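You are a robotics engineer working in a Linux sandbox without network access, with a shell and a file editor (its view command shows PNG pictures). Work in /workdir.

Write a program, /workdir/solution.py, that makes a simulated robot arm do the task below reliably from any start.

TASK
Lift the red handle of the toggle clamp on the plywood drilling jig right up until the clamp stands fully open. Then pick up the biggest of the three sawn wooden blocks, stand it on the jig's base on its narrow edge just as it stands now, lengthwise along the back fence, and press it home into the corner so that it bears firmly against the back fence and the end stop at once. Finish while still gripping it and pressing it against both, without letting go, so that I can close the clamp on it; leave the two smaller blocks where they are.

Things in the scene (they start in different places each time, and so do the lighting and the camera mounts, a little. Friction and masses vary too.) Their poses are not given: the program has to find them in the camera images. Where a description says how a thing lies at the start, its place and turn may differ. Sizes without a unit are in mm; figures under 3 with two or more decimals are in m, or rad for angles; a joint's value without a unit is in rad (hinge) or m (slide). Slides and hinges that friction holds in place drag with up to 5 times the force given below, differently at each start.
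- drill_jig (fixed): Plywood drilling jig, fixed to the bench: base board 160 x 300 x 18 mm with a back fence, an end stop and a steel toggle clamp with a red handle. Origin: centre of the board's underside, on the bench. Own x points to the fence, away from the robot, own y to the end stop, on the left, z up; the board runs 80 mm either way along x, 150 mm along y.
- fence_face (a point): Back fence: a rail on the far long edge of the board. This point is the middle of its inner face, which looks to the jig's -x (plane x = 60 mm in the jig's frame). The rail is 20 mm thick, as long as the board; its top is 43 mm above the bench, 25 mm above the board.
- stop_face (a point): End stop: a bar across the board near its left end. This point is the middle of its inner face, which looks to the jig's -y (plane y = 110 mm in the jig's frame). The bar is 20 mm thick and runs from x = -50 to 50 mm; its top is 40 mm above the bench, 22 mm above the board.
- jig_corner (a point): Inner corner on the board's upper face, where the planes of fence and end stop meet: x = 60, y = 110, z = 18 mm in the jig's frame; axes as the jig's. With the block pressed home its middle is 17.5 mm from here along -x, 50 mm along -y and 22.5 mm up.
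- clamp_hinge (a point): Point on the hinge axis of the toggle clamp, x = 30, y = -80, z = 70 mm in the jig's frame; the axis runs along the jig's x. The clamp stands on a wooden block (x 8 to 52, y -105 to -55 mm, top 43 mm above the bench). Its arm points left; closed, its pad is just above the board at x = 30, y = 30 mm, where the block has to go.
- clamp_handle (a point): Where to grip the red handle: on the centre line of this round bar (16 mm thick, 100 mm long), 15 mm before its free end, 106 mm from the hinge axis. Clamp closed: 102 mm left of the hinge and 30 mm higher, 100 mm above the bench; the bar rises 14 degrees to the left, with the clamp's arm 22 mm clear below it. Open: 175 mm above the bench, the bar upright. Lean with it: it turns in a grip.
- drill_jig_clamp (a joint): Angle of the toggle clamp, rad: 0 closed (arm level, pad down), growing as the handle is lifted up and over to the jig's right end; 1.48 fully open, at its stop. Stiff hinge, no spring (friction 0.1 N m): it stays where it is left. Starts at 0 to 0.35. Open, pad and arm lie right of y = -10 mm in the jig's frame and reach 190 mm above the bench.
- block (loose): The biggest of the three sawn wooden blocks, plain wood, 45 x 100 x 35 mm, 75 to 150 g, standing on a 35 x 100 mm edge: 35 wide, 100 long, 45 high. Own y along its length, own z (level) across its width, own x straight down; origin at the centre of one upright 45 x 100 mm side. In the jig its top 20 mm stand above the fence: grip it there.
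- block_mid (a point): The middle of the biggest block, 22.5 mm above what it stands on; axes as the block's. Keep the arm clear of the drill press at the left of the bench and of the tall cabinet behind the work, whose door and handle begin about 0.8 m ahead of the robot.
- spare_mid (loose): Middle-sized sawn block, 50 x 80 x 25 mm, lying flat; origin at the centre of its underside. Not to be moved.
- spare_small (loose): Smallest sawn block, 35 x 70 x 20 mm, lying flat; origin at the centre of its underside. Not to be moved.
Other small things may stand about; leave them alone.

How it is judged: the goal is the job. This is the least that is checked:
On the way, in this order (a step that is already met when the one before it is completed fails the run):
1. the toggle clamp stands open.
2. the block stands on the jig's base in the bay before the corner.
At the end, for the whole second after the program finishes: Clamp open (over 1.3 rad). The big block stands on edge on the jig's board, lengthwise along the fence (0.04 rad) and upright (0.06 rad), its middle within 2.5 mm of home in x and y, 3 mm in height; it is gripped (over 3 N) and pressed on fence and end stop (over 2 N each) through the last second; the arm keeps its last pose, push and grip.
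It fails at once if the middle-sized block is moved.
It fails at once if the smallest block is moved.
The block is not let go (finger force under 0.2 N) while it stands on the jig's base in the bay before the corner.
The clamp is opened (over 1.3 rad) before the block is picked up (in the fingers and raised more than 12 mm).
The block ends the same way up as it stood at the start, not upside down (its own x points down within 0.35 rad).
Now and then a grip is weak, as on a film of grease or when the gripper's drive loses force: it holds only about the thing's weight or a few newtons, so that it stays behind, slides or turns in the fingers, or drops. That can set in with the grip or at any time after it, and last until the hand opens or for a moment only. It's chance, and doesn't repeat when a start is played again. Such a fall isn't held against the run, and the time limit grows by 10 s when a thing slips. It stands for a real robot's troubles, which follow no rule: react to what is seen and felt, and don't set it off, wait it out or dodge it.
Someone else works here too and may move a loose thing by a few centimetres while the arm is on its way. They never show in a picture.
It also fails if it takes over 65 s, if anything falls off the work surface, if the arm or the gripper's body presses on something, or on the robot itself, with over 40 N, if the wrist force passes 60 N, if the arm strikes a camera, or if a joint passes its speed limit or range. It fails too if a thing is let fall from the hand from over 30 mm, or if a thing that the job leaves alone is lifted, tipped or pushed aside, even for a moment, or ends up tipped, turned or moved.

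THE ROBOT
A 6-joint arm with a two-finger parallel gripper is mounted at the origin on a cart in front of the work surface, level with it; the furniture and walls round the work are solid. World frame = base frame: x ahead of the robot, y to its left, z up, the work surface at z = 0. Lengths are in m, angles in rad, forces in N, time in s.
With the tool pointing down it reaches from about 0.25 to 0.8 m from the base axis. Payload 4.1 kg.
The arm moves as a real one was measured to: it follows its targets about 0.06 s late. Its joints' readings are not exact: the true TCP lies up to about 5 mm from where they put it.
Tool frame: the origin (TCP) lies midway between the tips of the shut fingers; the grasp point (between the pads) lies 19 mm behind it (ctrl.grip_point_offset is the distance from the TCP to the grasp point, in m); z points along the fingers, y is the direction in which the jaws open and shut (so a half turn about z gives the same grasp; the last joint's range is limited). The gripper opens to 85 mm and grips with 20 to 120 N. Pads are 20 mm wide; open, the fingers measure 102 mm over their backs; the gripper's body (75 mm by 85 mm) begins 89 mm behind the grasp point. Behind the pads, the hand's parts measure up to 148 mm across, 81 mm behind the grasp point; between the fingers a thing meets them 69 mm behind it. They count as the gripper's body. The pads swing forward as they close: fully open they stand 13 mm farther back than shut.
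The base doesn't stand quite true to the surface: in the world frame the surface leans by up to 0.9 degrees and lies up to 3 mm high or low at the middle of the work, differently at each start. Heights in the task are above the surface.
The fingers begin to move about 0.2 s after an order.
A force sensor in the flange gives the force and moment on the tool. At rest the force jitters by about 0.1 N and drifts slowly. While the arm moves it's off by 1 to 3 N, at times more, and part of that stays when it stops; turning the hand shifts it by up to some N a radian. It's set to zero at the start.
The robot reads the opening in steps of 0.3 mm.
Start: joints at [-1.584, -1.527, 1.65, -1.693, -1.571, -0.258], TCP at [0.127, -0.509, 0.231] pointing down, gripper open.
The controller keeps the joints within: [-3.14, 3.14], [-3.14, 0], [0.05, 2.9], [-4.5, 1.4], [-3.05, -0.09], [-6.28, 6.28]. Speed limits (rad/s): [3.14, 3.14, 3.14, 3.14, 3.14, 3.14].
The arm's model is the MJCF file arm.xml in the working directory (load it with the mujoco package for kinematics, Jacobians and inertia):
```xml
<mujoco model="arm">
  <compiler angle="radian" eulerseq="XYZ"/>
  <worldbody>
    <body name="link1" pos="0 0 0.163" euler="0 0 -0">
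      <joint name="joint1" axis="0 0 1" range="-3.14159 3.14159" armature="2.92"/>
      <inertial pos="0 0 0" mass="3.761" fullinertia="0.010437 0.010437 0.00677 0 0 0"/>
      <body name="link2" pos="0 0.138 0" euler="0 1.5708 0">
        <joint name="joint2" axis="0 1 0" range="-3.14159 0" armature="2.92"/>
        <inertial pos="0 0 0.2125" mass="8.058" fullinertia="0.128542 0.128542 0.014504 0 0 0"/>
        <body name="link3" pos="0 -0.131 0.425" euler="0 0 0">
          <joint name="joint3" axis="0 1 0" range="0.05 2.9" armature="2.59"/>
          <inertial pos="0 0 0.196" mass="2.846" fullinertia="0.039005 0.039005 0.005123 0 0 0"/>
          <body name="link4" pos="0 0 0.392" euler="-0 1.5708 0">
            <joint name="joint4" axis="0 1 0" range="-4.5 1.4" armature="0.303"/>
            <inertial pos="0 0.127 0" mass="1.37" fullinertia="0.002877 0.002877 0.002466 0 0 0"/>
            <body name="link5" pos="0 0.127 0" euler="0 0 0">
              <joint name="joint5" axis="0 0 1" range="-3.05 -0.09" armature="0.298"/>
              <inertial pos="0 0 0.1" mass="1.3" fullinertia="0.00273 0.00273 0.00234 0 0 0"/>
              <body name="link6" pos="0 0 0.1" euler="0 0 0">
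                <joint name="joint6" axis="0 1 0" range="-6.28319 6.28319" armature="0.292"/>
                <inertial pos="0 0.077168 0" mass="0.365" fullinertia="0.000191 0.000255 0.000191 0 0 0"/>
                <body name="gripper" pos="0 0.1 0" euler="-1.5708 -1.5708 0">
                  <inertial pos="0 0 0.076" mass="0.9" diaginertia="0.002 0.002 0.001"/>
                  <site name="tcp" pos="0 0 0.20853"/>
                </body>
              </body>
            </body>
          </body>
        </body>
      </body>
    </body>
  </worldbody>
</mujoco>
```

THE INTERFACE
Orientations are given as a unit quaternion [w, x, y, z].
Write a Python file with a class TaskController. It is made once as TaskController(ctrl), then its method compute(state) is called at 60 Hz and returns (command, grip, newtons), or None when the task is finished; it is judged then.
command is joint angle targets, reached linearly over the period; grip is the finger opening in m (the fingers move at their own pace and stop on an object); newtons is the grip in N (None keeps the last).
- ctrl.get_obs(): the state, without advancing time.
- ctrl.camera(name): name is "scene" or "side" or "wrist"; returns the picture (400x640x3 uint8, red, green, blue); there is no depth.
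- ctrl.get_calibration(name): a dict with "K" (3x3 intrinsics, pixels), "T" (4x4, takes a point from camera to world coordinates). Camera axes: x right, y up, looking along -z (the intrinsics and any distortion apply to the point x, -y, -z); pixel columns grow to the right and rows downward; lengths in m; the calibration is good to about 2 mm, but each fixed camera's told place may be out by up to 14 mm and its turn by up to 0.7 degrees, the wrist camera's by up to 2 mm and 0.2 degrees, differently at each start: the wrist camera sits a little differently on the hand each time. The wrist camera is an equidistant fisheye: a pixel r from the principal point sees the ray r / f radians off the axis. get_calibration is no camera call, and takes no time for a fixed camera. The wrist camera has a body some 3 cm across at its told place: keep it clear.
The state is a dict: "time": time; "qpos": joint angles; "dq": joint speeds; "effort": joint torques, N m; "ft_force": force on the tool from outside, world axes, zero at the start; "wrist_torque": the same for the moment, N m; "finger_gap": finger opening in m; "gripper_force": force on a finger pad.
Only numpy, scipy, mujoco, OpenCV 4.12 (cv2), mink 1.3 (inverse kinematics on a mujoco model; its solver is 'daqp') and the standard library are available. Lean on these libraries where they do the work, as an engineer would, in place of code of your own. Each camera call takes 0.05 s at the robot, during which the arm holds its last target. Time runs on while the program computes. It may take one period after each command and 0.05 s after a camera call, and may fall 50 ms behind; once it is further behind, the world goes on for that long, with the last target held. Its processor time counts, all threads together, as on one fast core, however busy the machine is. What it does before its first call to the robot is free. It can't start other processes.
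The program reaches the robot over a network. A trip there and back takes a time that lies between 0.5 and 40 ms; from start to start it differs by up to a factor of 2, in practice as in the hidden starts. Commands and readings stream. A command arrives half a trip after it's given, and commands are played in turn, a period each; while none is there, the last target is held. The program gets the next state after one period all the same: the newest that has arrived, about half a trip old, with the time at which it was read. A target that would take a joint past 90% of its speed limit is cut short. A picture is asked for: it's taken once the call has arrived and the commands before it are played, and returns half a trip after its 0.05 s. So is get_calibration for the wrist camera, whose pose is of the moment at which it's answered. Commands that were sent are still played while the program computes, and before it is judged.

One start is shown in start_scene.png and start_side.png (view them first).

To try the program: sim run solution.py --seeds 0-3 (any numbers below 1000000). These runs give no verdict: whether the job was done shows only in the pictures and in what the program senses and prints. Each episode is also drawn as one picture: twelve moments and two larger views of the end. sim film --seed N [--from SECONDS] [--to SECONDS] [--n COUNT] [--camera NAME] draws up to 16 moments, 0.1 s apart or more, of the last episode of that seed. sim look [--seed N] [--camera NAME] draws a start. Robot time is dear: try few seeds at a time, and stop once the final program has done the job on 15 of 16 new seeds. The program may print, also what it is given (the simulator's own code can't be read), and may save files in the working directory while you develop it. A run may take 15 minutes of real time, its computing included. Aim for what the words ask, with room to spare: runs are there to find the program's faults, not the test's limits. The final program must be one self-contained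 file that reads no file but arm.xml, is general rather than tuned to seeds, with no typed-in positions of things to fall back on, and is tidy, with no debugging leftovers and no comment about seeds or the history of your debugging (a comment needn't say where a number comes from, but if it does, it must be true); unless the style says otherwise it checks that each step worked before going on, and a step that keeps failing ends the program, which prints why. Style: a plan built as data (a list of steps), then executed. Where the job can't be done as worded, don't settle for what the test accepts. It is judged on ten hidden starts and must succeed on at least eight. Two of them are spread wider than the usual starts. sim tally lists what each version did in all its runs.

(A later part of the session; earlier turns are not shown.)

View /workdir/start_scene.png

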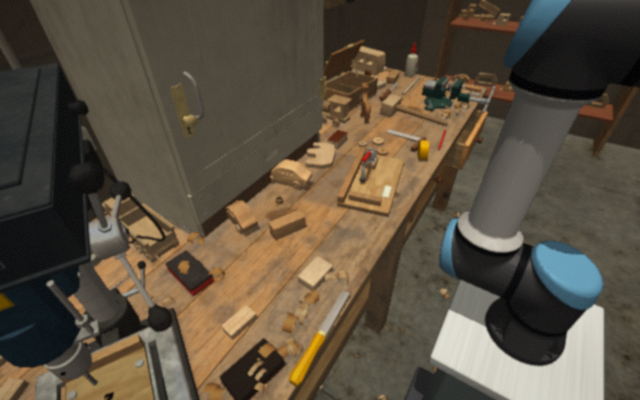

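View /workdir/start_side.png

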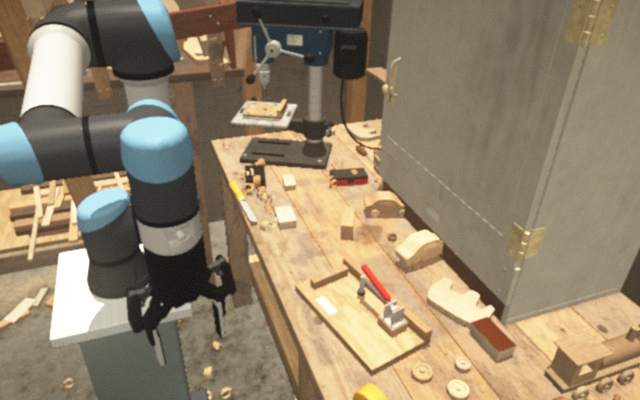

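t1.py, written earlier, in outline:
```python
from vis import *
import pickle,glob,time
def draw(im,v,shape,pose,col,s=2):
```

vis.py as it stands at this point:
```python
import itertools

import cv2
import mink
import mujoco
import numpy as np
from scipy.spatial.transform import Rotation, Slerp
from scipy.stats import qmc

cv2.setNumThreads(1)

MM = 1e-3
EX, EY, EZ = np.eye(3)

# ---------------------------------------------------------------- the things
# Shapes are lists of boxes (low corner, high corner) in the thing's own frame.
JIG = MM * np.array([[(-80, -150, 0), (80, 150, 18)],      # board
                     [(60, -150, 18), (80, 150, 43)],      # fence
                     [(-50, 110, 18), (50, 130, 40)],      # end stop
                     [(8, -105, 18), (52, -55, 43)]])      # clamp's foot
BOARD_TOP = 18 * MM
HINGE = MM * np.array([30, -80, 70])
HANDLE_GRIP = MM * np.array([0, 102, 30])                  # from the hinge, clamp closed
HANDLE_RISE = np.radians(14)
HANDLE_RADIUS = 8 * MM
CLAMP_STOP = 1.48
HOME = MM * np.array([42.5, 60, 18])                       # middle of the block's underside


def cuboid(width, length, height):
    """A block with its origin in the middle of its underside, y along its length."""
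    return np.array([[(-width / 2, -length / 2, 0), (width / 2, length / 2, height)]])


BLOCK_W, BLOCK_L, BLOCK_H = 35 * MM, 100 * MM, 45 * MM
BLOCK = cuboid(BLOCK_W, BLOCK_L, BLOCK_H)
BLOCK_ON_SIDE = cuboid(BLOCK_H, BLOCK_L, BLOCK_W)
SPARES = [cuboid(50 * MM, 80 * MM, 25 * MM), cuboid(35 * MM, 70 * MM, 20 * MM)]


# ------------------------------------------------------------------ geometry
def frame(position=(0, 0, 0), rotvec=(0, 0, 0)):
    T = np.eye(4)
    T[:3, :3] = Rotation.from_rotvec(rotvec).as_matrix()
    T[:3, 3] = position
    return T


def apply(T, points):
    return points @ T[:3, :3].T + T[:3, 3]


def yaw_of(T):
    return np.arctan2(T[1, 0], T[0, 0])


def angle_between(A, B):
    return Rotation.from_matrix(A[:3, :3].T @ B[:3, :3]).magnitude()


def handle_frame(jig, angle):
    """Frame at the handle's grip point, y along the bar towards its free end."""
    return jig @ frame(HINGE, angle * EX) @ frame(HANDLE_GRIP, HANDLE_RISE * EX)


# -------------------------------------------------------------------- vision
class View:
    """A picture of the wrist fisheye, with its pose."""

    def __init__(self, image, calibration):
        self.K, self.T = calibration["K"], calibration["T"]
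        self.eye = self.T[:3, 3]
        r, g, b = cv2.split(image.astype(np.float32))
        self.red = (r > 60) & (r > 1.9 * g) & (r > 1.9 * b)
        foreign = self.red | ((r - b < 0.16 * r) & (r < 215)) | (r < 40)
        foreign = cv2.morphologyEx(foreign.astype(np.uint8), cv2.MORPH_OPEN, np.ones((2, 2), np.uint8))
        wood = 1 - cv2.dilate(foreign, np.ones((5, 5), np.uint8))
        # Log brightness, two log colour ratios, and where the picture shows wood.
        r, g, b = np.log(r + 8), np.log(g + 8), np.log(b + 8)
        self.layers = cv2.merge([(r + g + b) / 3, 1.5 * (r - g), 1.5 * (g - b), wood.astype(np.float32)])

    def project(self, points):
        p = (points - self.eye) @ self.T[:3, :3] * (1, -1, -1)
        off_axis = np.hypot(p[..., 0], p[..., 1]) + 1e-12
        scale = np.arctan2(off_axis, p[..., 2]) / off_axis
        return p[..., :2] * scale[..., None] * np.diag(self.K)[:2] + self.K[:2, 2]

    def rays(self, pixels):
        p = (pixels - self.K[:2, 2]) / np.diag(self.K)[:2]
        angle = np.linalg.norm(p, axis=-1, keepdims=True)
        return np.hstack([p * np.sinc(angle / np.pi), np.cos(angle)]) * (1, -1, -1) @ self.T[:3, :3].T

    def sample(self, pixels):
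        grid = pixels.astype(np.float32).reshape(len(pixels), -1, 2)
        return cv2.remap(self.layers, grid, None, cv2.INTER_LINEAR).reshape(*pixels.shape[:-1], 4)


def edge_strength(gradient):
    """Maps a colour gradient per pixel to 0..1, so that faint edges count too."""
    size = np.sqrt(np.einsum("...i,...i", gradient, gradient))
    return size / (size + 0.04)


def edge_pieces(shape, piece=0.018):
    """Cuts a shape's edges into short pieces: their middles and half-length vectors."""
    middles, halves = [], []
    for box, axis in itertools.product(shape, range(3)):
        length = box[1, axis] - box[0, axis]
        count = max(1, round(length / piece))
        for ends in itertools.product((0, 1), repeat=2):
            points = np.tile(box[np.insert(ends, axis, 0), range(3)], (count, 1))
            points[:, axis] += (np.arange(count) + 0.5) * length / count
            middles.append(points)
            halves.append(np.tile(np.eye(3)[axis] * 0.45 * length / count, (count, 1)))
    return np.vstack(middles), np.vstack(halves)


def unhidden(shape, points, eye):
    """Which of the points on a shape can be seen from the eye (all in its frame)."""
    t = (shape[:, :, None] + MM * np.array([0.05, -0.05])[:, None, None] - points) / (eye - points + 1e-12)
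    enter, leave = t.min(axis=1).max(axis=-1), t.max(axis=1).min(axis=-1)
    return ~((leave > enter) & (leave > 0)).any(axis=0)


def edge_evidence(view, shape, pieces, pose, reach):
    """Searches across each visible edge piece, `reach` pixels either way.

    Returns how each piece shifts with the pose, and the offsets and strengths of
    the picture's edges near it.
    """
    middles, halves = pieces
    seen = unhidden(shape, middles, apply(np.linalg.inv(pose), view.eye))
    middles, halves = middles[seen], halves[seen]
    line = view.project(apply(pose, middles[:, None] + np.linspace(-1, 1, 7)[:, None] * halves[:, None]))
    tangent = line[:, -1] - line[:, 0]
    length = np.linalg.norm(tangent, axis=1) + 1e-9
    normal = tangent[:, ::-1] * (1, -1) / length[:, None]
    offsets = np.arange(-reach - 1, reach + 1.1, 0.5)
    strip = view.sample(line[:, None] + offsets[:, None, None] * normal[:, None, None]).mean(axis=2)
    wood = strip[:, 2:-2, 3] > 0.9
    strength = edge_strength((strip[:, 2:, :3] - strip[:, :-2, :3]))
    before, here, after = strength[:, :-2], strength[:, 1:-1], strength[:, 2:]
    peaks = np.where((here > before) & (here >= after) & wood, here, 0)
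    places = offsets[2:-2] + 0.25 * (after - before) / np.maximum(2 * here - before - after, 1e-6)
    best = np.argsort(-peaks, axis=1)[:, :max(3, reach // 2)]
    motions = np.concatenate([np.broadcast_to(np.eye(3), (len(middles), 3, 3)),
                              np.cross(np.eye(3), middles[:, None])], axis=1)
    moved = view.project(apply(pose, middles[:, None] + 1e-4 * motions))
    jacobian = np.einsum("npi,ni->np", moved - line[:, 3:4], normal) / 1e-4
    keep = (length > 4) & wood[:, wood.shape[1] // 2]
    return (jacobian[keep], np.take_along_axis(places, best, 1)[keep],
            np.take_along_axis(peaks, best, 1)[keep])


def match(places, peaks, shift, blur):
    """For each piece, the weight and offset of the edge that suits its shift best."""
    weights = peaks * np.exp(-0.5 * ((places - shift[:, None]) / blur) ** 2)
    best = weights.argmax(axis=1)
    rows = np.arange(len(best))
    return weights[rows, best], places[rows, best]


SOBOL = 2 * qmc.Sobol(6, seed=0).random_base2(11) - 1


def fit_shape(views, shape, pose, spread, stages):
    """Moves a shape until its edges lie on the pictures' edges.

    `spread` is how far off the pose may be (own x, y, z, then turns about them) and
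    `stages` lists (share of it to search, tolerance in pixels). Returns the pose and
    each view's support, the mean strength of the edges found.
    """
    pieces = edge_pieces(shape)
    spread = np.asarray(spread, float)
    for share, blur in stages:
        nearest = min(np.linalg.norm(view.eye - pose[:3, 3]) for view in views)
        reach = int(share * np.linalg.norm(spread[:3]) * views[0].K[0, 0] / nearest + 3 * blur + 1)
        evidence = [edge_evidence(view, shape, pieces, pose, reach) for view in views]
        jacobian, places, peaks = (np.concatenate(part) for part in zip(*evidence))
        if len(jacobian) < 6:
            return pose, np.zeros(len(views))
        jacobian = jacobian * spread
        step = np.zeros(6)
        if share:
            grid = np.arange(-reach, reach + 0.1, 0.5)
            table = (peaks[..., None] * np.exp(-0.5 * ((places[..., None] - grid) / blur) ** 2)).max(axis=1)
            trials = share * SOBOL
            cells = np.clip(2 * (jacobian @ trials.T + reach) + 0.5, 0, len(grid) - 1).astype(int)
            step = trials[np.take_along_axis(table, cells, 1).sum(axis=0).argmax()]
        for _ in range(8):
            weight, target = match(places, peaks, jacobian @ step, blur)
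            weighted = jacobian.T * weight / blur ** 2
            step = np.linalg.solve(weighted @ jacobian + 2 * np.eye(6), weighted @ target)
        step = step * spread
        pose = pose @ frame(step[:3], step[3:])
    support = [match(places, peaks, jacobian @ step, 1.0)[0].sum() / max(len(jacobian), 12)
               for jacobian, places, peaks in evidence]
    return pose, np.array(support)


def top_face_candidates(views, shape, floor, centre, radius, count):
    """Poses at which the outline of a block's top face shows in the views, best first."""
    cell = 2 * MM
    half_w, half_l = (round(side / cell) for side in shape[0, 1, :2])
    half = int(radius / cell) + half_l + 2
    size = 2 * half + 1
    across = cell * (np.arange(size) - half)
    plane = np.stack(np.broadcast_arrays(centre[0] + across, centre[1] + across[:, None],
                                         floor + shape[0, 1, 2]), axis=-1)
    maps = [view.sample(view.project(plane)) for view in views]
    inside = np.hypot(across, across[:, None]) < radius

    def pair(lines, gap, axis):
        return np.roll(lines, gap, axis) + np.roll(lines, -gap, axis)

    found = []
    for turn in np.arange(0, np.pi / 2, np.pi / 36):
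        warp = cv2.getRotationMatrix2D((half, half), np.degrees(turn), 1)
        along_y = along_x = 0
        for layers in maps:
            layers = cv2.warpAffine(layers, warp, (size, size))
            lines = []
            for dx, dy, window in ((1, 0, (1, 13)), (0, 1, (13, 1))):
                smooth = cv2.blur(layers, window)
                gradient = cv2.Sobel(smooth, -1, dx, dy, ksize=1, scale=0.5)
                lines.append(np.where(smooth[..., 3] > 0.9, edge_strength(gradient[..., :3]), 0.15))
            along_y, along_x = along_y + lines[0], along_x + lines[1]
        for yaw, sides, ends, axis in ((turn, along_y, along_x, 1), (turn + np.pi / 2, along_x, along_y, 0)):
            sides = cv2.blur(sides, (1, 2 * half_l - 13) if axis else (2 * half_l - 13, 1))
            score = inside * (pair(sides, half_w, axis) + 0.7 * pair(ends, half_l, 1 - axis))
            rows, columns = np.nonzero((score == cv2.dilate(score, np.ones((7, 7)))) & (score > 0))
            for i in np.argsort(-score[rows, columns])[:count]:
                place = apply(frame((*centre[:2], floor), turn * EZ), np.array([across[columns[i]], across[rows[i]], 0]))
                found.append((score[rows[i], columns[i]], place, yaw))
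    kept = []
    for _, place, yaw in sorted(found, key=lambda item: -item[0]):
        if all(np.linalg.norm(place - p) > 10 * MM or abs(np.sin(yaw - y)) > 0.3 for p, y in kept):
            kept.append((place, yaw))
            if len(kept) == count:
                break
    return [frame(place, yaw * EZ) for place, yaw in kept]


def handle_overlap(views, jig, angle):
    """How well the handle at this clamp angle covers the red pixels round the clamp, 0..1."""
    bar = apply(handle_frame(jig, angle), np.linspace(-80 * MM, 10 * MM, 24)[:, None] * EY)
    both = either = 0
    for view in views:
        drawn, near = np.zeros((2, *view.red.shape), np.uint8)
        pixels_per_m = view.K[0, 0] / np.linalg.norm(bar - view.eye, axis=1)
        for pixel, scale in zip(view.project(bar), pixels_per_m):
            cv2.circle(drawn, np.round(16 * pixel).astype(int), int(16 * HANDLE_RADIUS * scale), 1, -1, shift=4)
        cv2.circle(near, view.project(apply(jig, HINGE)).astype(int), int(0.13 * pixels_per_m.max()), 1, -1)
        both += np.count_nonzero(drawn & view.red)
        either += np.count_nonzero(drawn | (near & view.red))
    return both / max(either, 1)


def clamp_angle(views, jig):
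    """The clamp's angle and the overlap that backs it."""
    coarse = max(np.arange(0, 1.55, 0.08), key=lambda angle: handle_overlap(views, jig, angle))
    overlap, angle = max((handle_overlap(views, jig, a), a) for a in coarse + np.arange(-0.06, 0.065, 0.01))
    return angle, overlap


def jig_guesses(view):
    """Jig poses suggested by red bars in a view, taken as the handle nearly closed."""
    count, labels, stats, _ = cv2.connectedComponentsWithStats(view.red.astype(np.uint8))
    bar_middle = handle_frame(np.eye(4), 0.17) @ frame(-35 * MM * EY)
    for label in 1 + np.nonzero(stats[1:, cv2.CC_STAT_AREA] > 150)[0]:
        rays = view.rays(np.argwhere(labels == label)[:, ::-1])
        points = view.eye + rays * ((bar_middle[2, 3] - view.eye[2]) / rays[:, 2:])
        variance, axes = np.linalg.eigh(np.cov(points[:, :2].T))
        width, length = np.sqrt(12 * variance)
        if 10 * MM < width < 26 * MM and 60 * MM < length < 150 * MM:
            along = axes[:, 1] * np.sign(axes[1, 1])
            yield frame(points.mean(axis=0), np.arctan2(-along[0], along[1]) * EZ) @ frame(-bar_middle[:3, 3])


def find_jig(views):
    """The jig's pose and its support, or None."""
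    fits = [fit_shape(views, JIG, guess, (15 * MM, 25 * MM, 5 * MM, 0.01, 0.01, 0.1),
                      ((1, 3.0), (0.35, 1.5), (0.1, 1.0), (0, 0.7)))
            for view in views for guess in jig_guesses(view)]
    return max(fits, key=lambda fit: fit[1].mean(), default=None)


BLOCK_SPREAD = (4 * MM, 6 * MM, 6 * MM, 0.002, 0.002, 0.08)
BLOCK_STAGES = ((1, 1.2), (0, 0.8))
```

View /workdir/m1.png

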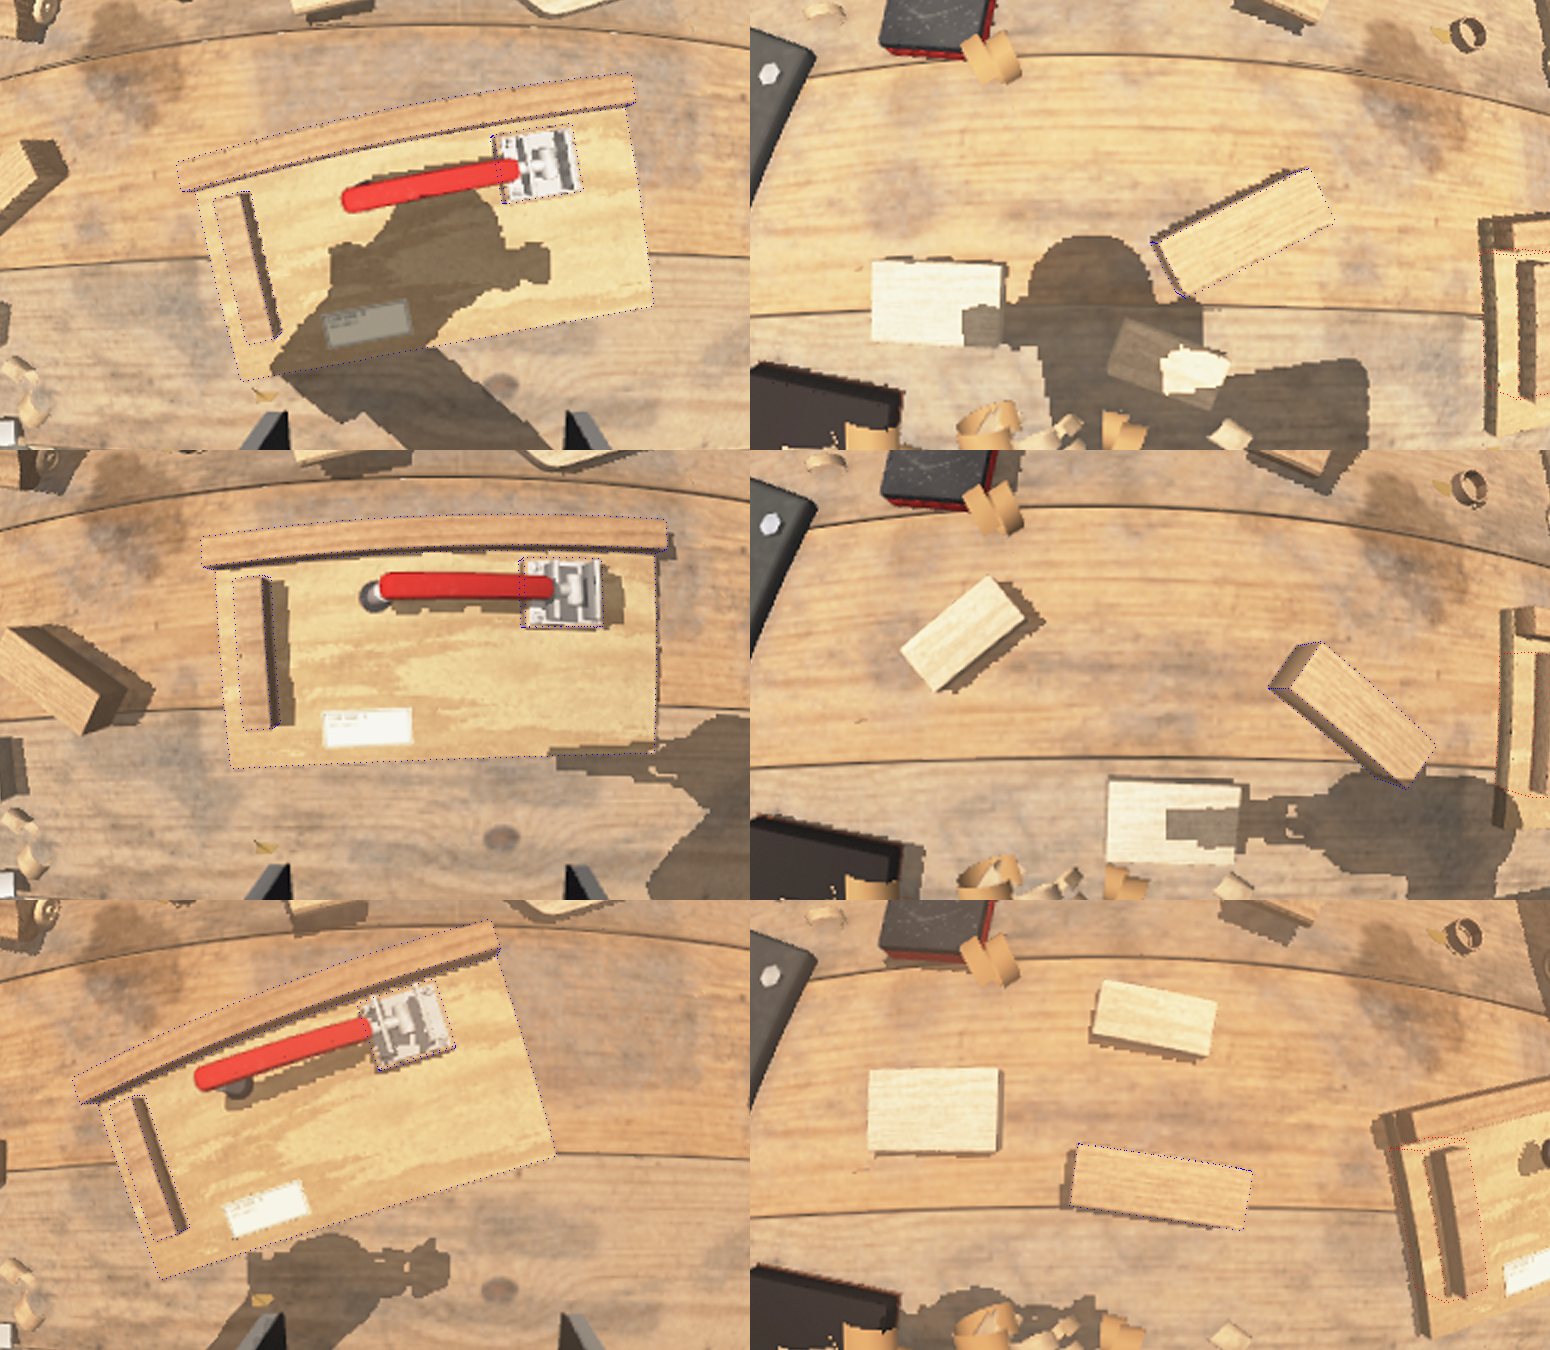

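```bash
cd /workdir; cat > t2.py <<'E'
from t1 import *
F=sorted(glob.glob('data/sv_*'))
for f in F:
    V,l=pickle.load(open(f,'rb')); W=[View(v[1],v[2]) for v in V[2:]]
    jig,s=find_jig(W[:2]); a,o=clamp_angle(W[:2],jig); H=np.linalg.inv(handle_frame(jig,a))
    v=W[0]; px=np.argwhere(v.red)[:,::-1]; r=v.rays(px)@H[:3,:3].T; e=apply(H,v.eye); p=e-r*e[2]/r[:,2:]
    p=p[(abs(p[:,0])<.02)&(abs(p[:,1]+.03)<.08)]; print(a,o,np.percentile(p[:,:2],[0.5,99.5],axis=0).T*1000)
V,l=pickle.load(open(F[0],'rb'))
cv2.imwrite('m1.png',np.hstack([big(V[0][1])[100:,:500],big(V[1][1])[:700,400:900],big(V[4][1])[:700,:400]]))
E
python t2.py
```

View /workdir/m1.png

```text
0.07 0.7555660824253908 [[ -9.205   4.419]
 [-84.671  14.68 ]]
0.24 0.788574479444741 [[ -7.002   6.547]
 [-86.575  15.972]]
0.030000000000000006 0.7725118483412322 [[ -6.49    7.447]
 [-84.395  14.463]]
0.25 0.7667493796526055 [[ -7.441   6.396]
 [-85.557  13.012]]
0.07 0.7680412371134021 [[ -8.897   4.695]
 [-84.184  14.19 ]]
0.27 0.7297668038408779 [[ -6.477   6.76 ]
 [-85.134  15.785]]
```

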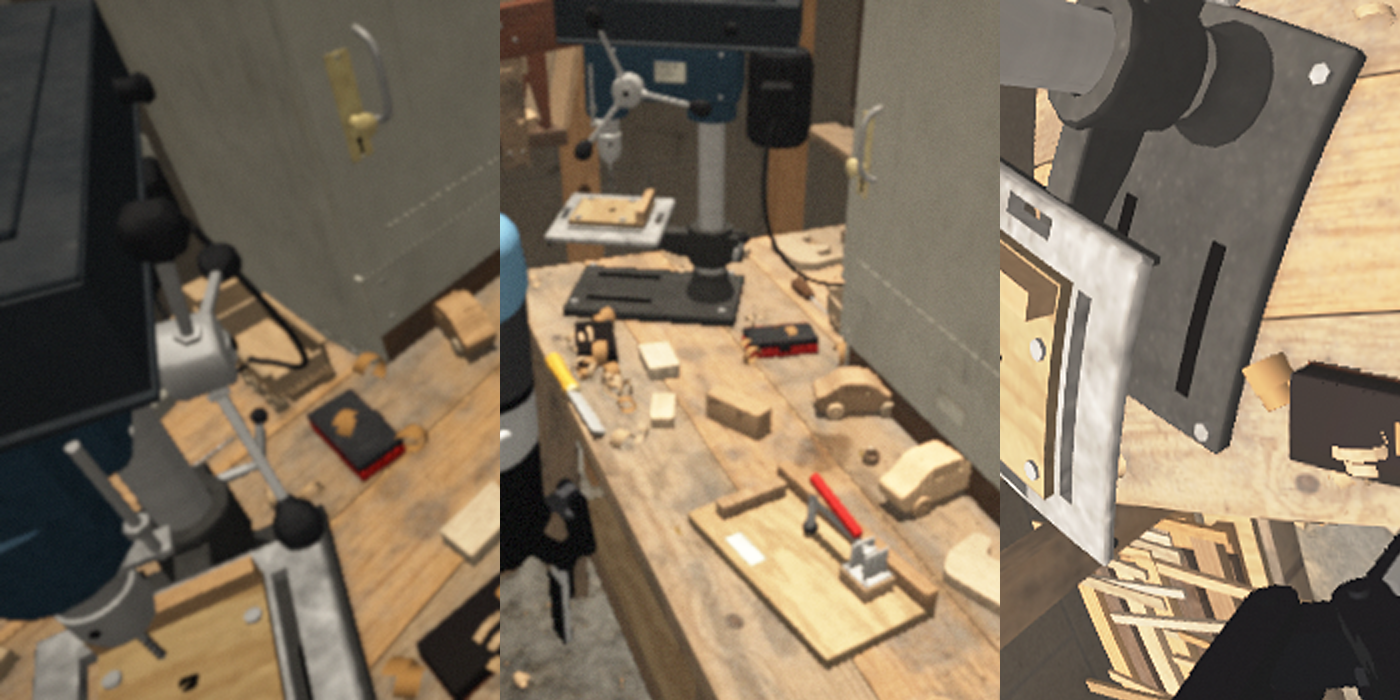

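```bash
cd /workdir; cat > t3.py <<'E'
from t1 import *
V,l=pickle.load(open(sorted(glob.glob('data/sv_*'))[0],'rb'))
def ray(i,u,v):
    K,T=V[i][2]['K'],V[i][2]['T']; d=T[:3,:3]@np.array([(u-K[0,2])/K[0,0],-(v-K[1,2])/K[1,1],-1]); return T[:3,3],d/np.linalg.norm(d)
def tri(a,b):
    R=[ray(0,a[0]/2,(a[1]+100)/2),ray(1,(b[0]-100)/2,b[1]/2)]
    A=[np.eye(3)-np.outer(d,d) for o,d in R]; p=np.linalg.solve(sum(A),sum(a@o for a,(o,d) in zip(A,R))); return p,np.linalg.norm(A[0]@(p-R[0][0]))
for n,a,b in [('ball low',(298,522),(584,150)),('ball up',(152,228),(596,18)),('ball back',(218,260),(700,107)),('table',(325,535),(660,243)),('cab handle',(385,85),(858,140)),('knob',(365,122),(852,165))]: print(n,*tri(a,b))
E
python t3.py
```

```text
ball low [0.465 0.471 0.295] 0.00010497894972535241
ball up [0.49  0.456 0.5  ] 0.003768663908993695
ball back [0.63  0.382 0.379] 0.0038035259586358078
table [0.571 0.427 0.135] 0.008134935477736742
cab handle [0.751 0.108 0.397] 0.0016415072501255598
knob [0.763 0.133 0.357] 0.003277580770704383
```

```bash
cd /workdir; python - <<'E'
s=open('vis.py').read()
s=s[:s.index('BLOCK_SPREAD =')]
head='''"""Opens a drilling jig's toggle clamp, then presses the biggest block into the jig's corner.

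The jig and the block are found by fitting their known shapes to the edges in wrist
camera pictures; the last millimetres are found by touch. The job is the list PLAN
near the end of the file, which TaskController executes step by step.
"""
import itertools
from collections import Counter, deque, namedtuple
'''
s=s.replace('import itertools\n',head,1)
s=s.replace('''    keep = (length > 4) & wood[:, wood.shape[1] // 2]
    return (jacobian[keep], np.take_along_axis(places, best, 1)[keep],
            np.take_along_axis(peaks, best, 1)[keep])''','''    keep = (length > 4) & wood[:, wood.shape[1] // 2]
    return (jacobian[keep], np.take_along_axis(places, best, 1)[keep],
            np.take_along_axis(peaks, best, 1)[keep], np.count_nonzero(length > 4))''')
s=s.replace('''    Returns how each piece shifts with the pose, and the offsets and strengths of
    the picture's edges near it.''','''    Returns, for the pieces that lie on wood, how each shifts with the pose and the
    offsets and strengths of the picture's edges near it; then the count of all pieces.''')
s=s.replace("(np.concatenate(part) for part in zip(*evidence))","(np.concatenate(part) for part in list(zip(*evidence))[:3])")
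s=s.replace('''    support = [match(places, peaks, jacobian @ step, 1.0)[0].sum() / max(len(jacobian), 12)
               for jacobian, places, peaks in evidence]''','''    support = [(match(places, peaks, jacobian @ step, 1.0)[0].sum() + CHANCE * (count - len(places)))
               / max(count, 1) for jacobian, places, peaks, count in evidence]''')
s=s.replace('''SOBOL =''','''CHANCE = 0.35                                              # support credited to a covered edge
SOBOL =''')
s=s.replace('''BLOCK_ON_SIDE = cuboid(BLOCK_H, BLOCK_L, BLOCK_W)
SPARES = [cuboid(50 * MM, 80 * MM, 25 * MM), cuboid(35 * MM, 70 * MM, 20 * MM)]
''','')
s+='''def handle_side_offset(view, handle):
    """How far along the jig's x the red bar really lies from where it is expected."""
    to_bar = np.linalg.inv(handle)
    eye = apply(to_bar, view.eye)
    rays = view.rays(np.argwhere(view.red)[:, ::-1]) @ to_bar[:3, :3].T
    x, y, _ = (eye - rays * eye[2] / rays[:, 2:]).T
    on_bar = (np.abs(x) < 20 * MM) & (y > -30 * MM) & (y < 10 * MM)
    return np.median(x[on_bar]) if on_bar.sum() > 50 else None


def overlaps_jig(block, jig, boxes):
    """Whether a block at this pose would reach into one of these boxes of the jig."""
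    axis = np.linspace(-45 * MM, 45 * MM, 10)[:, None] * EY
    points = apply(np.linalg.inv(jig) @ block, np.vstack([axis + side * EX for side in (-12 * MM, 0, 12 * MM)]))
    return ((points[:, None, :2] > boxes[:, 0, :2]) & (points[:, None, :2] < boxes[:, 1, :2])).all(axis=2).any()


def fit_block(views, pose):
    return fit_shape(views, BLOCK, pose, (4 * MM, 6 * MM, 6 * MM, 0.002, 0.002, 0.08), ((1, 1.2), (0, 0.8)))


def find_block(views, jig, centre, radius, on_board, count):
    """The best fit of the standing block, on the bench or on the jig's board: pose and support."""
    floor = jig[2, 3] + (BOARD_TOP if on_board else 0)
    in_the_way = JIG[1:] if on_board else JIG
    guesses = [guess for guess in top_face_candidates(views, BLOCK, floor, centre, radius, 3 * count)
               if not overlaps_jig(guess, jig, in_the_way)
               and on_board == overlaps_jig(guess, jig, JIG[:1])]
    fits = [fit_block(views, guess) for guess in guesses[:count]]
    return max(fits, key=lambda fit: fit[1].mean(), default=(None, np.zeros(len(views))))


# -------------------------------------------------------------------- the arm
PERIOD = 1 / 60
JOINT_SPEED = 2.2
CAMERA_IN_HAND = MM * np.array([76, 0, -189])
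# Hand pointing down with its jaws along a thing's x and the camera on the thing's +y side.
HAND_DOWN = np.array([[0, 1, 0, 0], [1, 0, 0, 0], [0, 0, -1, 0], [0, 0, 0, 1.0]])
# The space left free by the cabinet with its handle (x) and the drill press (y).
FREE_X, FREE_Y = 0.74, 0.36


class StepFailed(Exception):
    pass


def shifted(pose, offset):
    return frame(offset) @ pose


def ease(u):
    """Minimum-jerk progress; its top speed is 1.875 times its mean."""
    u = np.clip(u, 0, 1)
    return u ** 3 * (10 - 15 * u + 6 * u * u)


def progress(duration):
    count = max(1, int(np.ceil(duration / PERIOD)))
    return np.arange(1, count + 1) / count


def room_to_spare(pose):
    """Clearance of the wrist, the knuckles and the camera from the cabinet and the drill press."""
    points = apply(pose, np.array([(0, 0, -0.31), (0, 0.055, -0.1), (0, -0.055, -0.1), CAMERA_IN_HAND]))
    radii = np.array([0.045, 0.02, 0.02, 0.025])
    return ((FREE_X, FREE_Y) - points[:, :2] - radii[:, None]).min()


class Arm:
    """Motion and sensing. The motions are generators that yield once per control period."""

    def __init__(self, ctrl):
        self.ctrl = ctrl
        self.model = mujoco.MjModel.from_xml_path("arm.xml")
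        self.configuration = mink.Configuration(self.model)
        self.task = mink.FrameTask("tcp", "site", position_cost=1, orientation_cost=1)
        self.limits = [mink.ConfigurationLimit(self.model)]
        self.forces, self.torques = deque(maxlen=12), deque(maxlen=12)
        self.force_zero, self.torque_zero = np.zeros(3), np.zeros(3)
        self.sense(ctrl.get_obs())
        self.q = np.array(self.state["qpos"])
        self.pose = self.forward(self.q)
        self.opening, self.newtons = 85 * MM, 40

    def sense(self, state):
        self.state = state
        self.forces.append(state["ft_force"])
        self.torques.append(state["wrist_torque"])

    @property
    def gap(self):
        return self.state["finger_gap"]

    def force(self, samples=3):
        return np.mean(list(self.forces)[-samples:], axis=0) - self.force_zero

    def torque(self, samples=3):
        return np.mean(list(self.torques)[-samples:], axis=0) - self.torque_zero

    def forward(self, q):
        self.configuration.update(q)
        return self.configuration.get_transform_frame_to_world("tcp", "site").as_matrix()

    def actual_pose(self):
        return self.forward(self.state["qpos"])

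    def inverse(self, pose, iterations=40):
        """Joint angles near the present ones for a tool pose, or None if out of reach."""
        self.configuration.update(self.q)
        self.task.set_target(mink.SE3.from_matrix(pose))
        for _ in range(iterations):
            step = mink.solve_ik(self.configuration, [self.task], 1.0, "daqp", damping=1e-6, limits=self.limits)
            size = np.abs(step).max()
            self.configuration.integrate_inplace(step * min(1, 0.3 / (size + 1e-12)), 1.0)
            if size < 1e-4:
                reached = np.linalg.norm(self.task.compute_error(self.configuration)) < 1e-4
                return self.configuration.q if reached else None
        return None

    def solve(self, pose):
        q = self.inverse(pose)
        if q is None:
            raise StepFailed(f"the pose at {np.round(pose[:3, 3], 3)} is out of reach")
        return q

    def command(self, pose):
        self.q, self.pose = self.solve(pose), pose

    def wait(self, duration):
        for _ in progress(duration):
            yield

    def tare(self):
        yield from self.wait(0.3)
        self.force_zero = self.force_zero + self.force(8)
        self.torque_zero = self.torque_zero + self.torque(8)

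    def look(self):
        yield from self.wait(0.17)
        return View(self.ctrl.camera("wrist"), self.ctrl.get_calibration("wrist"))

    def travel(self, pose, speed=0.6):
        """A move in joint space, which keeps the last joint from winding up."""
        start, goal = self.q, self.solve(pose)
        goal[5] = (goal[5] + 5.2) % (2 * np.pi) - 5.2
        distance = np.linalg.norm(pose[:3, 3] - self.pose[:3, 3])
        for u in progress(max(0.5, 1.875 * max(distance / speed, np.abs(goal - start).max() / JOINT_SPEED))):
            self.q = start + ease(u) * (goal - start)
            yield
        self.pose = pose

    def move(self, pose, speed=0.4, watch=None):
        """A straight move; `watch` is called every period and may fail the step."""
        start = self.pose
        turn = Rotation.from_matrix(pose[:3, :3] @ start[:3, :3].T).as_rotvec()
        offset = pose[:3, 3] - start[:3, 3]
        swing = max(np.linalg.norm(turn), np.abs(self.solve(pose) - self.q)[:5].max())
        for u in ease(progress(max(0.3, 1.875 * max(np.linalg.norm(offset) / speed, swing / (0.8 * JOINT_SPEED))))):
            between = frame(start[:3, 3] + u * offset, u * turn)
            between[:3, :3] = between[:3, :3] @ start[:3, :3]
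            self.command(between)
            yield
            if watch:
                watch()

    def rise_to(self, height, **options):
        if self.pose[2, 3] < height - MM:
            yield from self.move(shifted(self.pose, (height - self.pose[2, 3]) * EZ), **options)

    def feel(self, direction, distance, speed, newtons, watch=None):
        """Advances until something resists; returns whether anything did."""
        start, resisting = self.pose, self.force() @ -direction
        for u in progress(distance / speed):
            self.command(shifted(start, u * distance * direction))
            yield
            if watch:
                watch()
            if self.force() @ -direction - resisting > newtons:
                self.command(shifted(self.pose, -0.08 * speed * direction))
                return True
        return False

    def guard(self, newtons):
        """A watch that fails the step when the hand runs into something."""
        before = self.force()

        def watch():
            if np.linalg.norm(self.force() - before) > newtons:
                self.command(self.actual_pose())
                raise StepFailed("the hand ran into something")
        return watch

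    def open_hand(self, opening):
        self.opening = opening
        for _ in progress(1.2):
            yield
            if self.gap > opening - 3 * MM:
                break

    def close_on(self, width, newtons):
        """Closes on a thing, gently at the end, giving way along the jaws if one pad meets it first."""
        jaws = self.pose[:3, 1]
        self.newtons = 20
        self.opening = min(self.opening, width + 10 * MM)
        yield from self.tare()
        gaps = deque(maxlen=10)
        for _ in progress(2.5):
            self.opening = max(0, self.opening - 0.03 * PERIOD)
            self.command(shifted(self.pose, jaws * give_way(self.force() @ jaws, 1.5)))
            yield
            gaps.append(self.gap)
            stalled = len(gaps) == gaps.maxlen and np.ptp(gaps) < 0.4 * MM and self.opening < width - 9 * MM
            if stalled or self.gap < width - 6 * MM:
                break
        self.opening, self.newtons = 0, newtons
        yield from self.wait(0.35)
        if abs(self.gap - width) > 4 * MM:
            raise StepFailed(f"the fingers closed to {self.gap / MM:.0f} mm instead of {width / MM:.0f} mm")


def give_way(force, dead_band):
    """How far to yield in one period to the part of a force that exceeds the dead band."""
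    excess = force - np.clip(force, -dead_band, dead_band)
    return np.clip(0.4 * MM * excess, -0.01, 0.01) * PERIOD


# -------------------------------------------------------------------- the job
LOOK_HEIGHT = 0.26                # clears the open clamp
GRIP_DEPTH = 15 * MM              # of the 20 mm that stand above the fence
CARRY_HEIGHT = 52 * MM            # of the block's underside: clears the fence and the end stop
BLOCK_OPENING = 60 * MM
BLOCK_GRIP = 70
SET_DOWN = HOME - MM * np.array([8, 7, 0])
PARKING = MM * np.array([-58, 25, 18])       # on the board's front edge, well out of the bay
PRESS = np.array([10.0, 10.0, -4.0])         # on the fence, the end stop and the board


def station(x, y):
    """A pose from which the wrist camera overlooks a stretch of the bench."""
    return frame((x, y, LOOK_HEIGHT), -np.pi / 2 * EZ) @ HAND_DOWN


def gripping(block):
    """The tool pose that holds a block by its top."""
    return block @ frame((BLOCK_H - GRIP_DEPTH) * EZ) @ HAND_DOWN


def levelled(pose):
    return frame(pose[:3, 3], yaw_of(pose) * EZ)


class Job:
    """The steps of the plan, and what they find out."""

    def __init__(self, ctrl):
        self.arm = Arm(ctrl)
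        self.grip_point = ctrl.grip_point_offset
        self.jig = self.angle = self.block = self.picked_at = None
        self.on_board = False
        self.views = []
        self.dropped_near = None

    def survey(self, stations):
        self.views = []
        yield from self.arm.rise_to(0.22)
        for pose in stations:
            yield from self.arm.travel(pose, speed=0.9)
            self.views.append((yield from self.arm.look()))

    def in_jig(self, point):
        return levelled(self.jig) @ frame(point)

    # The clamp.

    def find_jig(self):
        yield from self.survey([station(0.49, -0.3), station(0.47, -0.08)][::1 if not self.views else -1])
        fit = find_jig(self.views)
        if fit is None or fit[1].mean() < 0.48:
            raise StepFailed("the jig is not in sight")
        self.jig = fit[0]
        self.read_clamp()

    def read_clamp(self):
        self.angle, overlap = clamp_angle(self.views, self.jig)
        if overlap < 0.4:
            raise StepFailed("the red handle is not where the jig has it")

    def look_at_clamp(self):
        x, y = apply(self.jig, HINGE)[:2]
        yield from self.survey([station(x - 0.12, y + 0.1), station(x - 0.07, y + 0.28)])
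        self.read_clamp()

    def on_handle(self, angle, lean):
        """The tool pose that grips the handle, leaning along the bar."""
        return handle_frame(self.jig, angle) @ frame(rotvec=(lean - HANDLE_RISE) * EX) @ HAND_DOWN \\
            @ frame(self.grip_point * EZ)

    def grip_handle(self):
        arm = self.arm

        def suits(lean):
            ends = [self.on_handle(angle, lean) @ frame(-0.04 * EZ) for angle in (self.angle, CLAMP_STOP)]
            joints = [arm.inverse(pose) for pose in ends]
            return all(q is not None and q[2] > 0.45 for q in joints) and min(map(room_to_spare, ends)) > -0.02

        lean = next(filter(suits, (-0.75, -0.9, -0.6, -1.0)), -0.8)
        grip = self.on_handle(self.angle, lean)
        above = grip @ frame(-0.055 * EZ)
        arm.opening = 50 * MM
        yield from arm.travel(shifted(above, max(0.03, 0.2 - above[2, 3]) * EZ))
        yield from arm.move(above)
        offset = handle_side_offset((yield from arm.look()), handle_frame(self.jig, self.angle))
        if offset is None:
            raise StepFailed("the handle is not between the fingers")
        yield from arm.move(shifted(grip, offset * self.jig[:3, 0]), speed=0.15, watch=arm.guard(15))
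        yield from arm.close_on(2 * HANDLE_RADIUS, 30)

    def swing_handle(self):
        """Turns the hand with the handle about the hinge until the clamp's stop is felt."""
        arm = self.arm
        axis, hinge = self.jig[:3, 0], apply(self.jig, HINGE)
        angle, speed = self.angle, 0
        drag = deque(maxlen=20)
        while angle < CLAMP_STOP + 0.15:
            speed = min(speed + 2.5 * PERIOD, np.clip(3 * (CLAMP_STOP - 0.06 - angle), 0.1, 0.8))
            angle += speed * PERIOD
            radial = apply(arm.pose, -self.grip_point * EZ) - hinge
            radial = np.cross(axis, np.cross(radial, axis))
            radial /= np.linalg.norm(radial)
            force = arm.force()
            offset = sum(way * give_way(force @ way, 5) for way in (axis, radial))
            hinge = hinge + offset
            arm.command(frame(hinge + offset, speed * PERIOD * axis) @ frame(-hinge + 0 * offset) @ arm.pose)
            yield
            drag.append(force @ np.cross(radial, axis))
            if arm.gap < HANDLE_RADIUS:
                raise StepFailed("the handle slipped out of the fingers")
            if drag[-1] > 25 or (angle > CLAMP_STOP - 0.15 and drag[-1] - min(drag) > 6):
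                break
        yield from arm.move(frame(hinge, -0.012 * axis) @ frame(-hinge) @ arm.pose)

    def leave_handle(self):
        arm = self.arm
        yield from arm.open_hand(50 * MM)
        yield from arm.move(arm.pose @ frame(-0.06 * EZ), speed=0.25)
        yield from arm.rise_to(LOOK_HEIGHT - 0.02)

    def recover_handle(self):
        yield from self.leave_handle()
        yield from self.look_at_clamp()

    def check_clamp_open(self):
        yield from self.look_at_clamp()
        if self.angle < CLAMP_STOP - 0.09:
            raise StepFailed(f"the clamp stands at only {self.angle:.2f} rad")

    # The block.

    def find_block(self):
        arm = self.arm
        arm.opening = 85 * MM
        stations = [station(0.52, -0.02), station(0.44, 0.12), station(0.53, 0.24)]
        yield from self.survey(stations[::1 if arm.pose[1, 3] < 0.15 else -1])
        fits = [(*find_block(self.views, self.jig, (0.56, 0.12), 0.27, False, 20), False)]
        if self.picked_at is not None:
            fits.append((*find_block(self.views, self.jig, apply(self.jig, 0.05 * EY), 0.1, True, 8), True))
        self.block, support, self.on_board = max(fits, key=lambda fit: fit[1].mean())
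        if support.mean() < 0.52:
            raise StepFailed("no block of the right size stands on edge in sight")

    def choose_grip(self):
        """Of the two ways round to grip the block, the one with room that needs less turning."""
        def merit(pose):
            return min(room_to_spare(pose), 0.01) - 0.002 * angle_between(pose, gripping(self.jig))
        return max((gripping(levelled(self.block) @ frame(rotvec=turn * EZ)) for turn in (0, np.pi)), key=merit)

    def measure_block(self):
        """Looks at the block from close by, once from either side."""
        arm = self.arm
        grip = self.choose_grip()
        self.views = []
        near_clamp = apply(np.linalg.inv(self.jig), self.block[:3, 3])[1] < 0.17
        for side in sorted((-1, 1), key=lambda s: np.linalg.norm(apply(grip, 0.1 * s * EY) - arm.pose[:3, 3])):
            pose = grip @ frame((-0.05, 0.07 * side, 0))
            pose[2, 3] = 0.21 if near_clamp else 0.12
            while room_to_spare(pose) < 0:
                pose = shifted(pose, -0.01 * np.array([*(pose[:2, 3] > (0.55, 0.15)), 0]))
            if not self.views and angle_between(pose, arm.pose) > 0.5:
                yield from arm.rise_to(0.2)
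                yield from arm.travel(shifted(pose, (0.22 - pose[2, 3]) * EZ))
            yield from arm.move(pose, speed=0.5)
            self.views.append((yield from arm.look()))
        block, support = find_block(self.views, self.jig, self.block[:3, 3], 0.07, self.on_board, 8)
        if support.min() < 0.5:
            raise StepFailed("the block is not where it was seen")
        self.block = block

    def grip_block(self):
        arm = self.arm
        grip = min((gripping(levelled(self.block) @ frame(rotvec=turn * EZ)) for turn in (0, np.pi)),
                   key=lambda pose: angle_between(pose, arm.pose))
        if arm.pose[2, 3] > 0.15:
            yield from arm.move(shifted(grip, (arm.pose[2, 3] - grip[2, 3]) * EZ))
        yield from arm.move(shifted(grip, 0.03 * EZ), watch=arm.guard(20))
        view = yield from arm.look()
        block, support = fit_block([view], self.block)
        if support[0] < 0.42 or np.linalg.norm((block - self.block)[:2, 3]) > 5 * MM:
            raise StepFailed("the block has been moved")
        arm.opening = BLOCK_OPENING
        yield from arm.move(grip, speed=0.08, watch=arm.guard(10))
        yield from arm.close_on(BLOCK_W, BLOCK_GRIP)
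        self.picked_at = arm.pose
        self.holding()

    def holding(self):
        if self.arm.gap < BLOCK_W - 4 * MM:
            raise StepFailed("the block slipped out of the fingers")

    def carry_block(self):
        arm = self.arm
        above = gripping(self.in_jig(SET_DOWN * (1, 1, 0) + CARRY_HEIGHT * EZ))
        yield from arm.rise_to(above[2, 3], speed=0.15, watch=self.holding)
        self.views = [(yield from arm.look())]
        self.holding()
        yield from arm.move(above, speed=0.3, watch=self.holding)
        self.views.append((yield from arm.look()))
        self.holding()

    def stand_block(self):
        arm = self.arm
        yield from arm.move(gripping(self.in_jig(SET_DOWN + 7 * MM * EZ)), speed=0.1, watch=self.holding)
        yield from arm.tare()
        if not (yield from arm.feel(-EZ, 13 * MM, 0.008, 4, self.holding)):
            raise StepFailed("the board was not felt")
        yield from self.servo(np.array([0, 0, -8.0]), EZ, 0.7)
        yield from self.servo(np.array([0, 0, -1.0]), EZ, 0.5)

    def servo(self, push, axes, duration):
        """Makes the push on the jig, along those of its axes that are chosen, approach `push`."""
        arm, R = self.arm, levelled(self.jig)[:3, :3]
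        for _ in progress(duration):
            error = (push + arm.force() @ R) * axes
            arm.command(shifted(arm.pose, R @ np.clip(0.12 * MM * error, -0.003, 0.003) * PERIOD))
            yield
            self.holding()

    def touch_fence(self):
        arm, way = self.arm, levelled(self.jig)[:3, 0]
        if not (yield from arm.feel(way, 15 * MM, 0.007, 5, self.holding)):
            raise StepFailed("the fence was not felt")
        yield from self.servo(np.array([2.0, 0, -1]), EX + EZ, 0.5)

    def touch_stop(self):
        arm, way = self.arm, levelled(self.jig)[:3, 1]
        if not (yield from arm.feel(way, 15 * MM, 0.007, 7, self.holding)):
            raise StepFailed("the end stop was not felt")

    def press_home(self):
        yield from self.servo(PRESS, np.ones(3), 2.5)
        yield from self.arm.wait(1.0)

    def recover_block(self):
        arm = self.arm
        yield from arm.open_hand(BLOCK_OPENING)
        yield from arm.rise_to(0.22)

    def back_off(self):
        self.arm.opening = 85 * MM
        yield from self.arm.rise_to(0.12)


# A step that fails runs its remedy, if any, and the plan resumes at the step named.
Step = namedtuple("Step", "name action remedy resume tries")
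PLAN = [
    Step("find the jig", Job.find_jig, None, "find the jig", 2),
    Step("grip the handle", Job.grip_handle, Job.recover_handle, "grip the handle", 3),
    Step("swing the handle up", Job.swing_handle, Job.recover_handle, "grip the handle", 3),
    Step("let go of the handle", Job.leave_handle, None, "let go of the handle", 2),
    Step("check the clamp is open", Job.check_clamp_open, None, "grip the handle", 3),
    Step("find the block", Job.find_block, None, "find the block", 3),
    Step("measure the block", Job.measure_block, None, "find the block", 4),
    Step("grip the block", Job.grip_block, Job.back_off, "measure the block", 4),
    Step("carry it to the bay", Job.carry_block, Job.recover_block, "find the block", 3),
    Step("stand it on the board", Job.stand_block, Job.recover_block, "find the block", 1),
    Step("slide it to the fence", Job.touch_fence, Job.recover_block, "find the block", 1),
    Step("slide it to the end stop", Job.touch_stop, Job.recover_block, "find the block", 1),
    Step("press it home", Job.press_home, Job.recover_block, "find the block", 1),
]


class TaskController:
    def __init__(self, ctrl):
        self.job = Job(ctrl)
        self.running = self.execute(PLAN)

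    def report(self, message):
        print(f"{self.job.arm.state['time']:5.1f} s  {message}")

    def execute(self, plan):
        names = [step.name for step in plan]
        failures = Counter()
        index = 0
        while index < len(plan):
            step = plan[index]
            try:
                yield from step.action(self.job)
                index += 1
            except StepFailed as failure:
                failures[step.name] += 1
                self.report(f"could not {step.name}: {failure}")
                if failures[step.name] >= step.tries:
                    self.report(f"giving up after {step.tries} tries to {step.name}")
                    return
                try:
                    if step.remedy:
                        yield from step.remedy(self.job)
                except StepFailed as failure:
                    self.report(f"giving up, the remedy failed too: {failure}")
                    return
                index = names.index(step.resume)
        self.report("done: the clamp is open and the block is held against the fence and the end stop")

    def compute(self, state):
        arm = self.job.arm
        arm.sense(state)
        try:
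            next(self.running)
        except StopIteration:
            return None
        return arm.q, arm.opening, arm.newtons
'''
s=s.replace("frame(hinge + offset, speed * PERIOD * axis) @ frame(-hinge + 0 * offset) @ arm.pose","frame(hinge, speed * PERIOD * axis) @ frame(offset - hinge) @ arm.pose")
s=s.replace("import Rotation, Slerp","import Rotation")
open('solution.py','w').write(s)
E
cat > devtail.py <<'E'

# ---- dev logging
import pickle as _p, time as _t, functools as _f
np.set_printoptions(precision=3,suppress=True,linewidth=170)
_L=dict(views=[],states=[],steps=[]); _cur=['']
_VI=View.__init__
def _vi(s,im,c): _VI(s,im,c); _L['views'].append((_cur[0],im,c,_J[0].arm.pose,_J[0].arm.gap))
View.__init__=_vi
def _wrapf(n):
    f=globals()[n]
    def g(*a,**k):
        r=f(*a,**k)
        if isinstance(r,tuple) and np.ndim(r[0])==2: print('       ',n,r[0][:3,3],round(yaw_of(r[0]),3),r[1])
        else: print('       ',n,np.round(r,4) if r is not None and not isinstance(r,tuple) else np.array(r) if isinstance(r,tuple) and r[0] is not None else r)
        return r
    globals()[n]=g
for _n in _TRACE: _wrapf(_n)
def _wrap(st):
    def act(job):
        _cur[0]=st.name; a=job.arm; _L['steps'].append((a.state['time'],st.name))
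        yield from st.action(job)
        x=''
        if job.jig is not None:
            J=levelled(job.jig); x=f"tcp {np.round(apply(np.linalg.inv(J),a.actual_pose()[:3,3])*1e3,1)} F {np.round(-a.force()@J[:3,:3],1)} M {np.round(a.torque()@J[:3,:3],2)}"
        if _VERB or st.name.startswith(('press','swing')): print(f"{a.state['time']:5.1f} ok {st.name}: {x} gap {a.gap*1e3:.1f} gf {a.state['gripper_force']:.0f}")
    return st._replace(action=act)
PLAN[:]=[_wrap(s) for s in PLAN]
_TC=TaskController; _J=[None]
class TaskController(_TC):
    def __init__(s,c): super().__init__(c); _J[0]=s.job; s.saved=False
    def save(s):
        _L['jig']=s.job.jig; n='data/run_%d_%03d.pkl'%(_TAG,abs(s.job.jig[1,3])*1e3 if s.job.jig is not None else 0); _p.dump(_L,open(n,'wb')); print(n)
    def compute(s,st):
        try: r=super().compute(st)
        except Exception: s.save(); raise
        a=s.job.arm; _L['states'].append((st,a.pose,a.opening,a.force_zero,a.torque_zero,_cur[0]))
        if r is None or (st['time']>64 and not s.saved): s.saved=True; s.save()
        return r
E
cat > mk.sh <<'E'
#!/bin/bash
# mk.sh tag verbose [extra]
( cat solution.py; echo "_TAG=$1; _VERB=$2; _TRACE=['find_jig','clamp_angle','handle_side_offset','find_block']"; cat devtail.py; [ -n "$3" ] && cat $3 ) > dev.py
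E
chmod +x mk.sh; ./mk.sh 1 1; sim run dev.py --seeds 0-1
```

```text
seed 0: ran (38.13 s, 0.92 s of it while the program computed)
  peaks (forces smoothed over 0.04 s; joint_speed as a share of its limit): {'wrist_N': 14.72, 'joint_speed': 0.69}
  printed:
            find_jig [ 0.519 -0.112  0.005] 0.018 [0.638 0.659]
            clamp_angle [0.29 0.75]
      1.8 ok find the jig: tcp [-48.   33.6 255.6] F [5.  2.7 0.5] M [-0.1   0.16  0.04] gap 85.0 gf 0
            handle_side_offset 0.0024
      6.0 ok grip the handle: tcp [ 30.3   0.8 111.9] F [-1.5 -1.7 -1.8] M [ 0.23 -0.19 -0.07] gap 13.3 gf 35
      9.6 ok swing the handle up: tcp [ 28.8 -91.1 160.4] F [ 3.9 -5.5  3.4] M [-1.01  1.14  1.09] gap 13.3 gf 35
     10.8 ok let go of the handle: tcp [  28.5 -133.1  230.8] F [ 0.2 -0.4  3. ] M [-1.72 -0.09  0.11] gap 50.1 gf 0
            clamp_angle [1.47  0.403]
     13.6 ok check the clamp is open: tcp [-36.6 201.5 255.3] F [ 2.6 -6.1  2.2] M [-0.53  0.04  0.01] gap 50.1 gf 0
            find_block [0.533 0.17  0.004] 0.182 [0.674 0.743 0.545]
     15.9 ok find the block: tcp [ 17.7 352.4 255.1] F [ 2.4 -6.1  2.5] M [-0.54  0.05  0.02] gap 85.0 gf 0
            find_block [0.533 0.167 0.007] 0.186 [0.746 0.651]
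     19.5 ok measure the block: tcp [-41.7 221.4 115.6] F [-1.6  0.3  2.2] M [-0.75 -0.11  0.05] gap 85.0 gf 0
     22.6 s  could not grip the block: the fingers closed to 30 mm instead of 35 mm
            find_block [0.554 0.169 0.008] 0.392 [0.592 0.697]
     24.3 ok measure the block: tcp [ 96.9 241.8 115.1] F [-0.1  0.7  0.5] M [-0.02 -0.    0.  ] gap 85.0 gf 0
     27.3 s  could not grip the block: the fingers closed to 30 mm instead of 35 mm
            find_block [0.574 0.175 0.008] 0.562 [0.649 0.704]
     29.1 ok measure the block: tcp [124.4 259.7 115.2] F [ 0.3 -0.   0.2] M [-0.01  0.    0.  ] gap 85.0 gf 0
     32.0 s  could not grip the block: the fingers closed to 30 mm instead of 35 mm
            find_block [0.584 0.181 0.007] 0.465 [0.632 0.765]
     33.8 ok measure the block: tcp [145.9 279.5 115.1] F [0.1 0.3 1. ] M [-0.01 -0.   -0.  ] gap 85.0 gf 0
     36.8 s  could not grip the block: the fingers closed to 30 mm instead of 35 mm
     36.8 s  giving up after 4 tries to grip the block
    data/run_1_112.pkl
seed 1: ran (12.48 s, 0.17 s of it while the program computed)
  peaks (forces smoothed over 0.04 s; joint_speed as a share of its limit): {'wrist_N': 16.55, 'joint_speed': 0.69}
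  printed:
            find_jig [ 0.544 -0.166  0.001] 0.298 [0.673 0.596]
            clamp_angle [0.13  0.712]
      1.8 ok find the jig: tcp [-45.4 104.2 258.8] F [-1.9 -3.5 -0. ] M [ 0.01 -0.03  0.06] gap 85.0 gf 0
            handle_side_offset -0.0001
      6.2 ok grip the handle: tcp [31.3  6.9 98. ] F [-4.3 -3.4 -1.9] M [ 0.43 -0.96  0.51] gap 13.3 gf 35
     10.1 ok swing the handle up: tcp [ 30.6 -90.7 161.8] F [ 3.  -1.  -3.8] M [-1.53  0.71  0.6 ] gap 13.3 gf 34
     11.2 s  could not let go of the handle: the pose at [ 0.612 -0.284  0.24 ] is out of reach
     11.2 s  could not let go of the handle: the pose at [ 0.624 -0.324  0.249] is out of reach
     11.2 s  giving up after 2 tries to let go of the handle
    data/run_1_165.pkl
seed 0 drawn, picture: /workdir/pics/film_9_0.png
seed 1 drawn, picture: /workdir/pics/film_9_1.png
2 run
```

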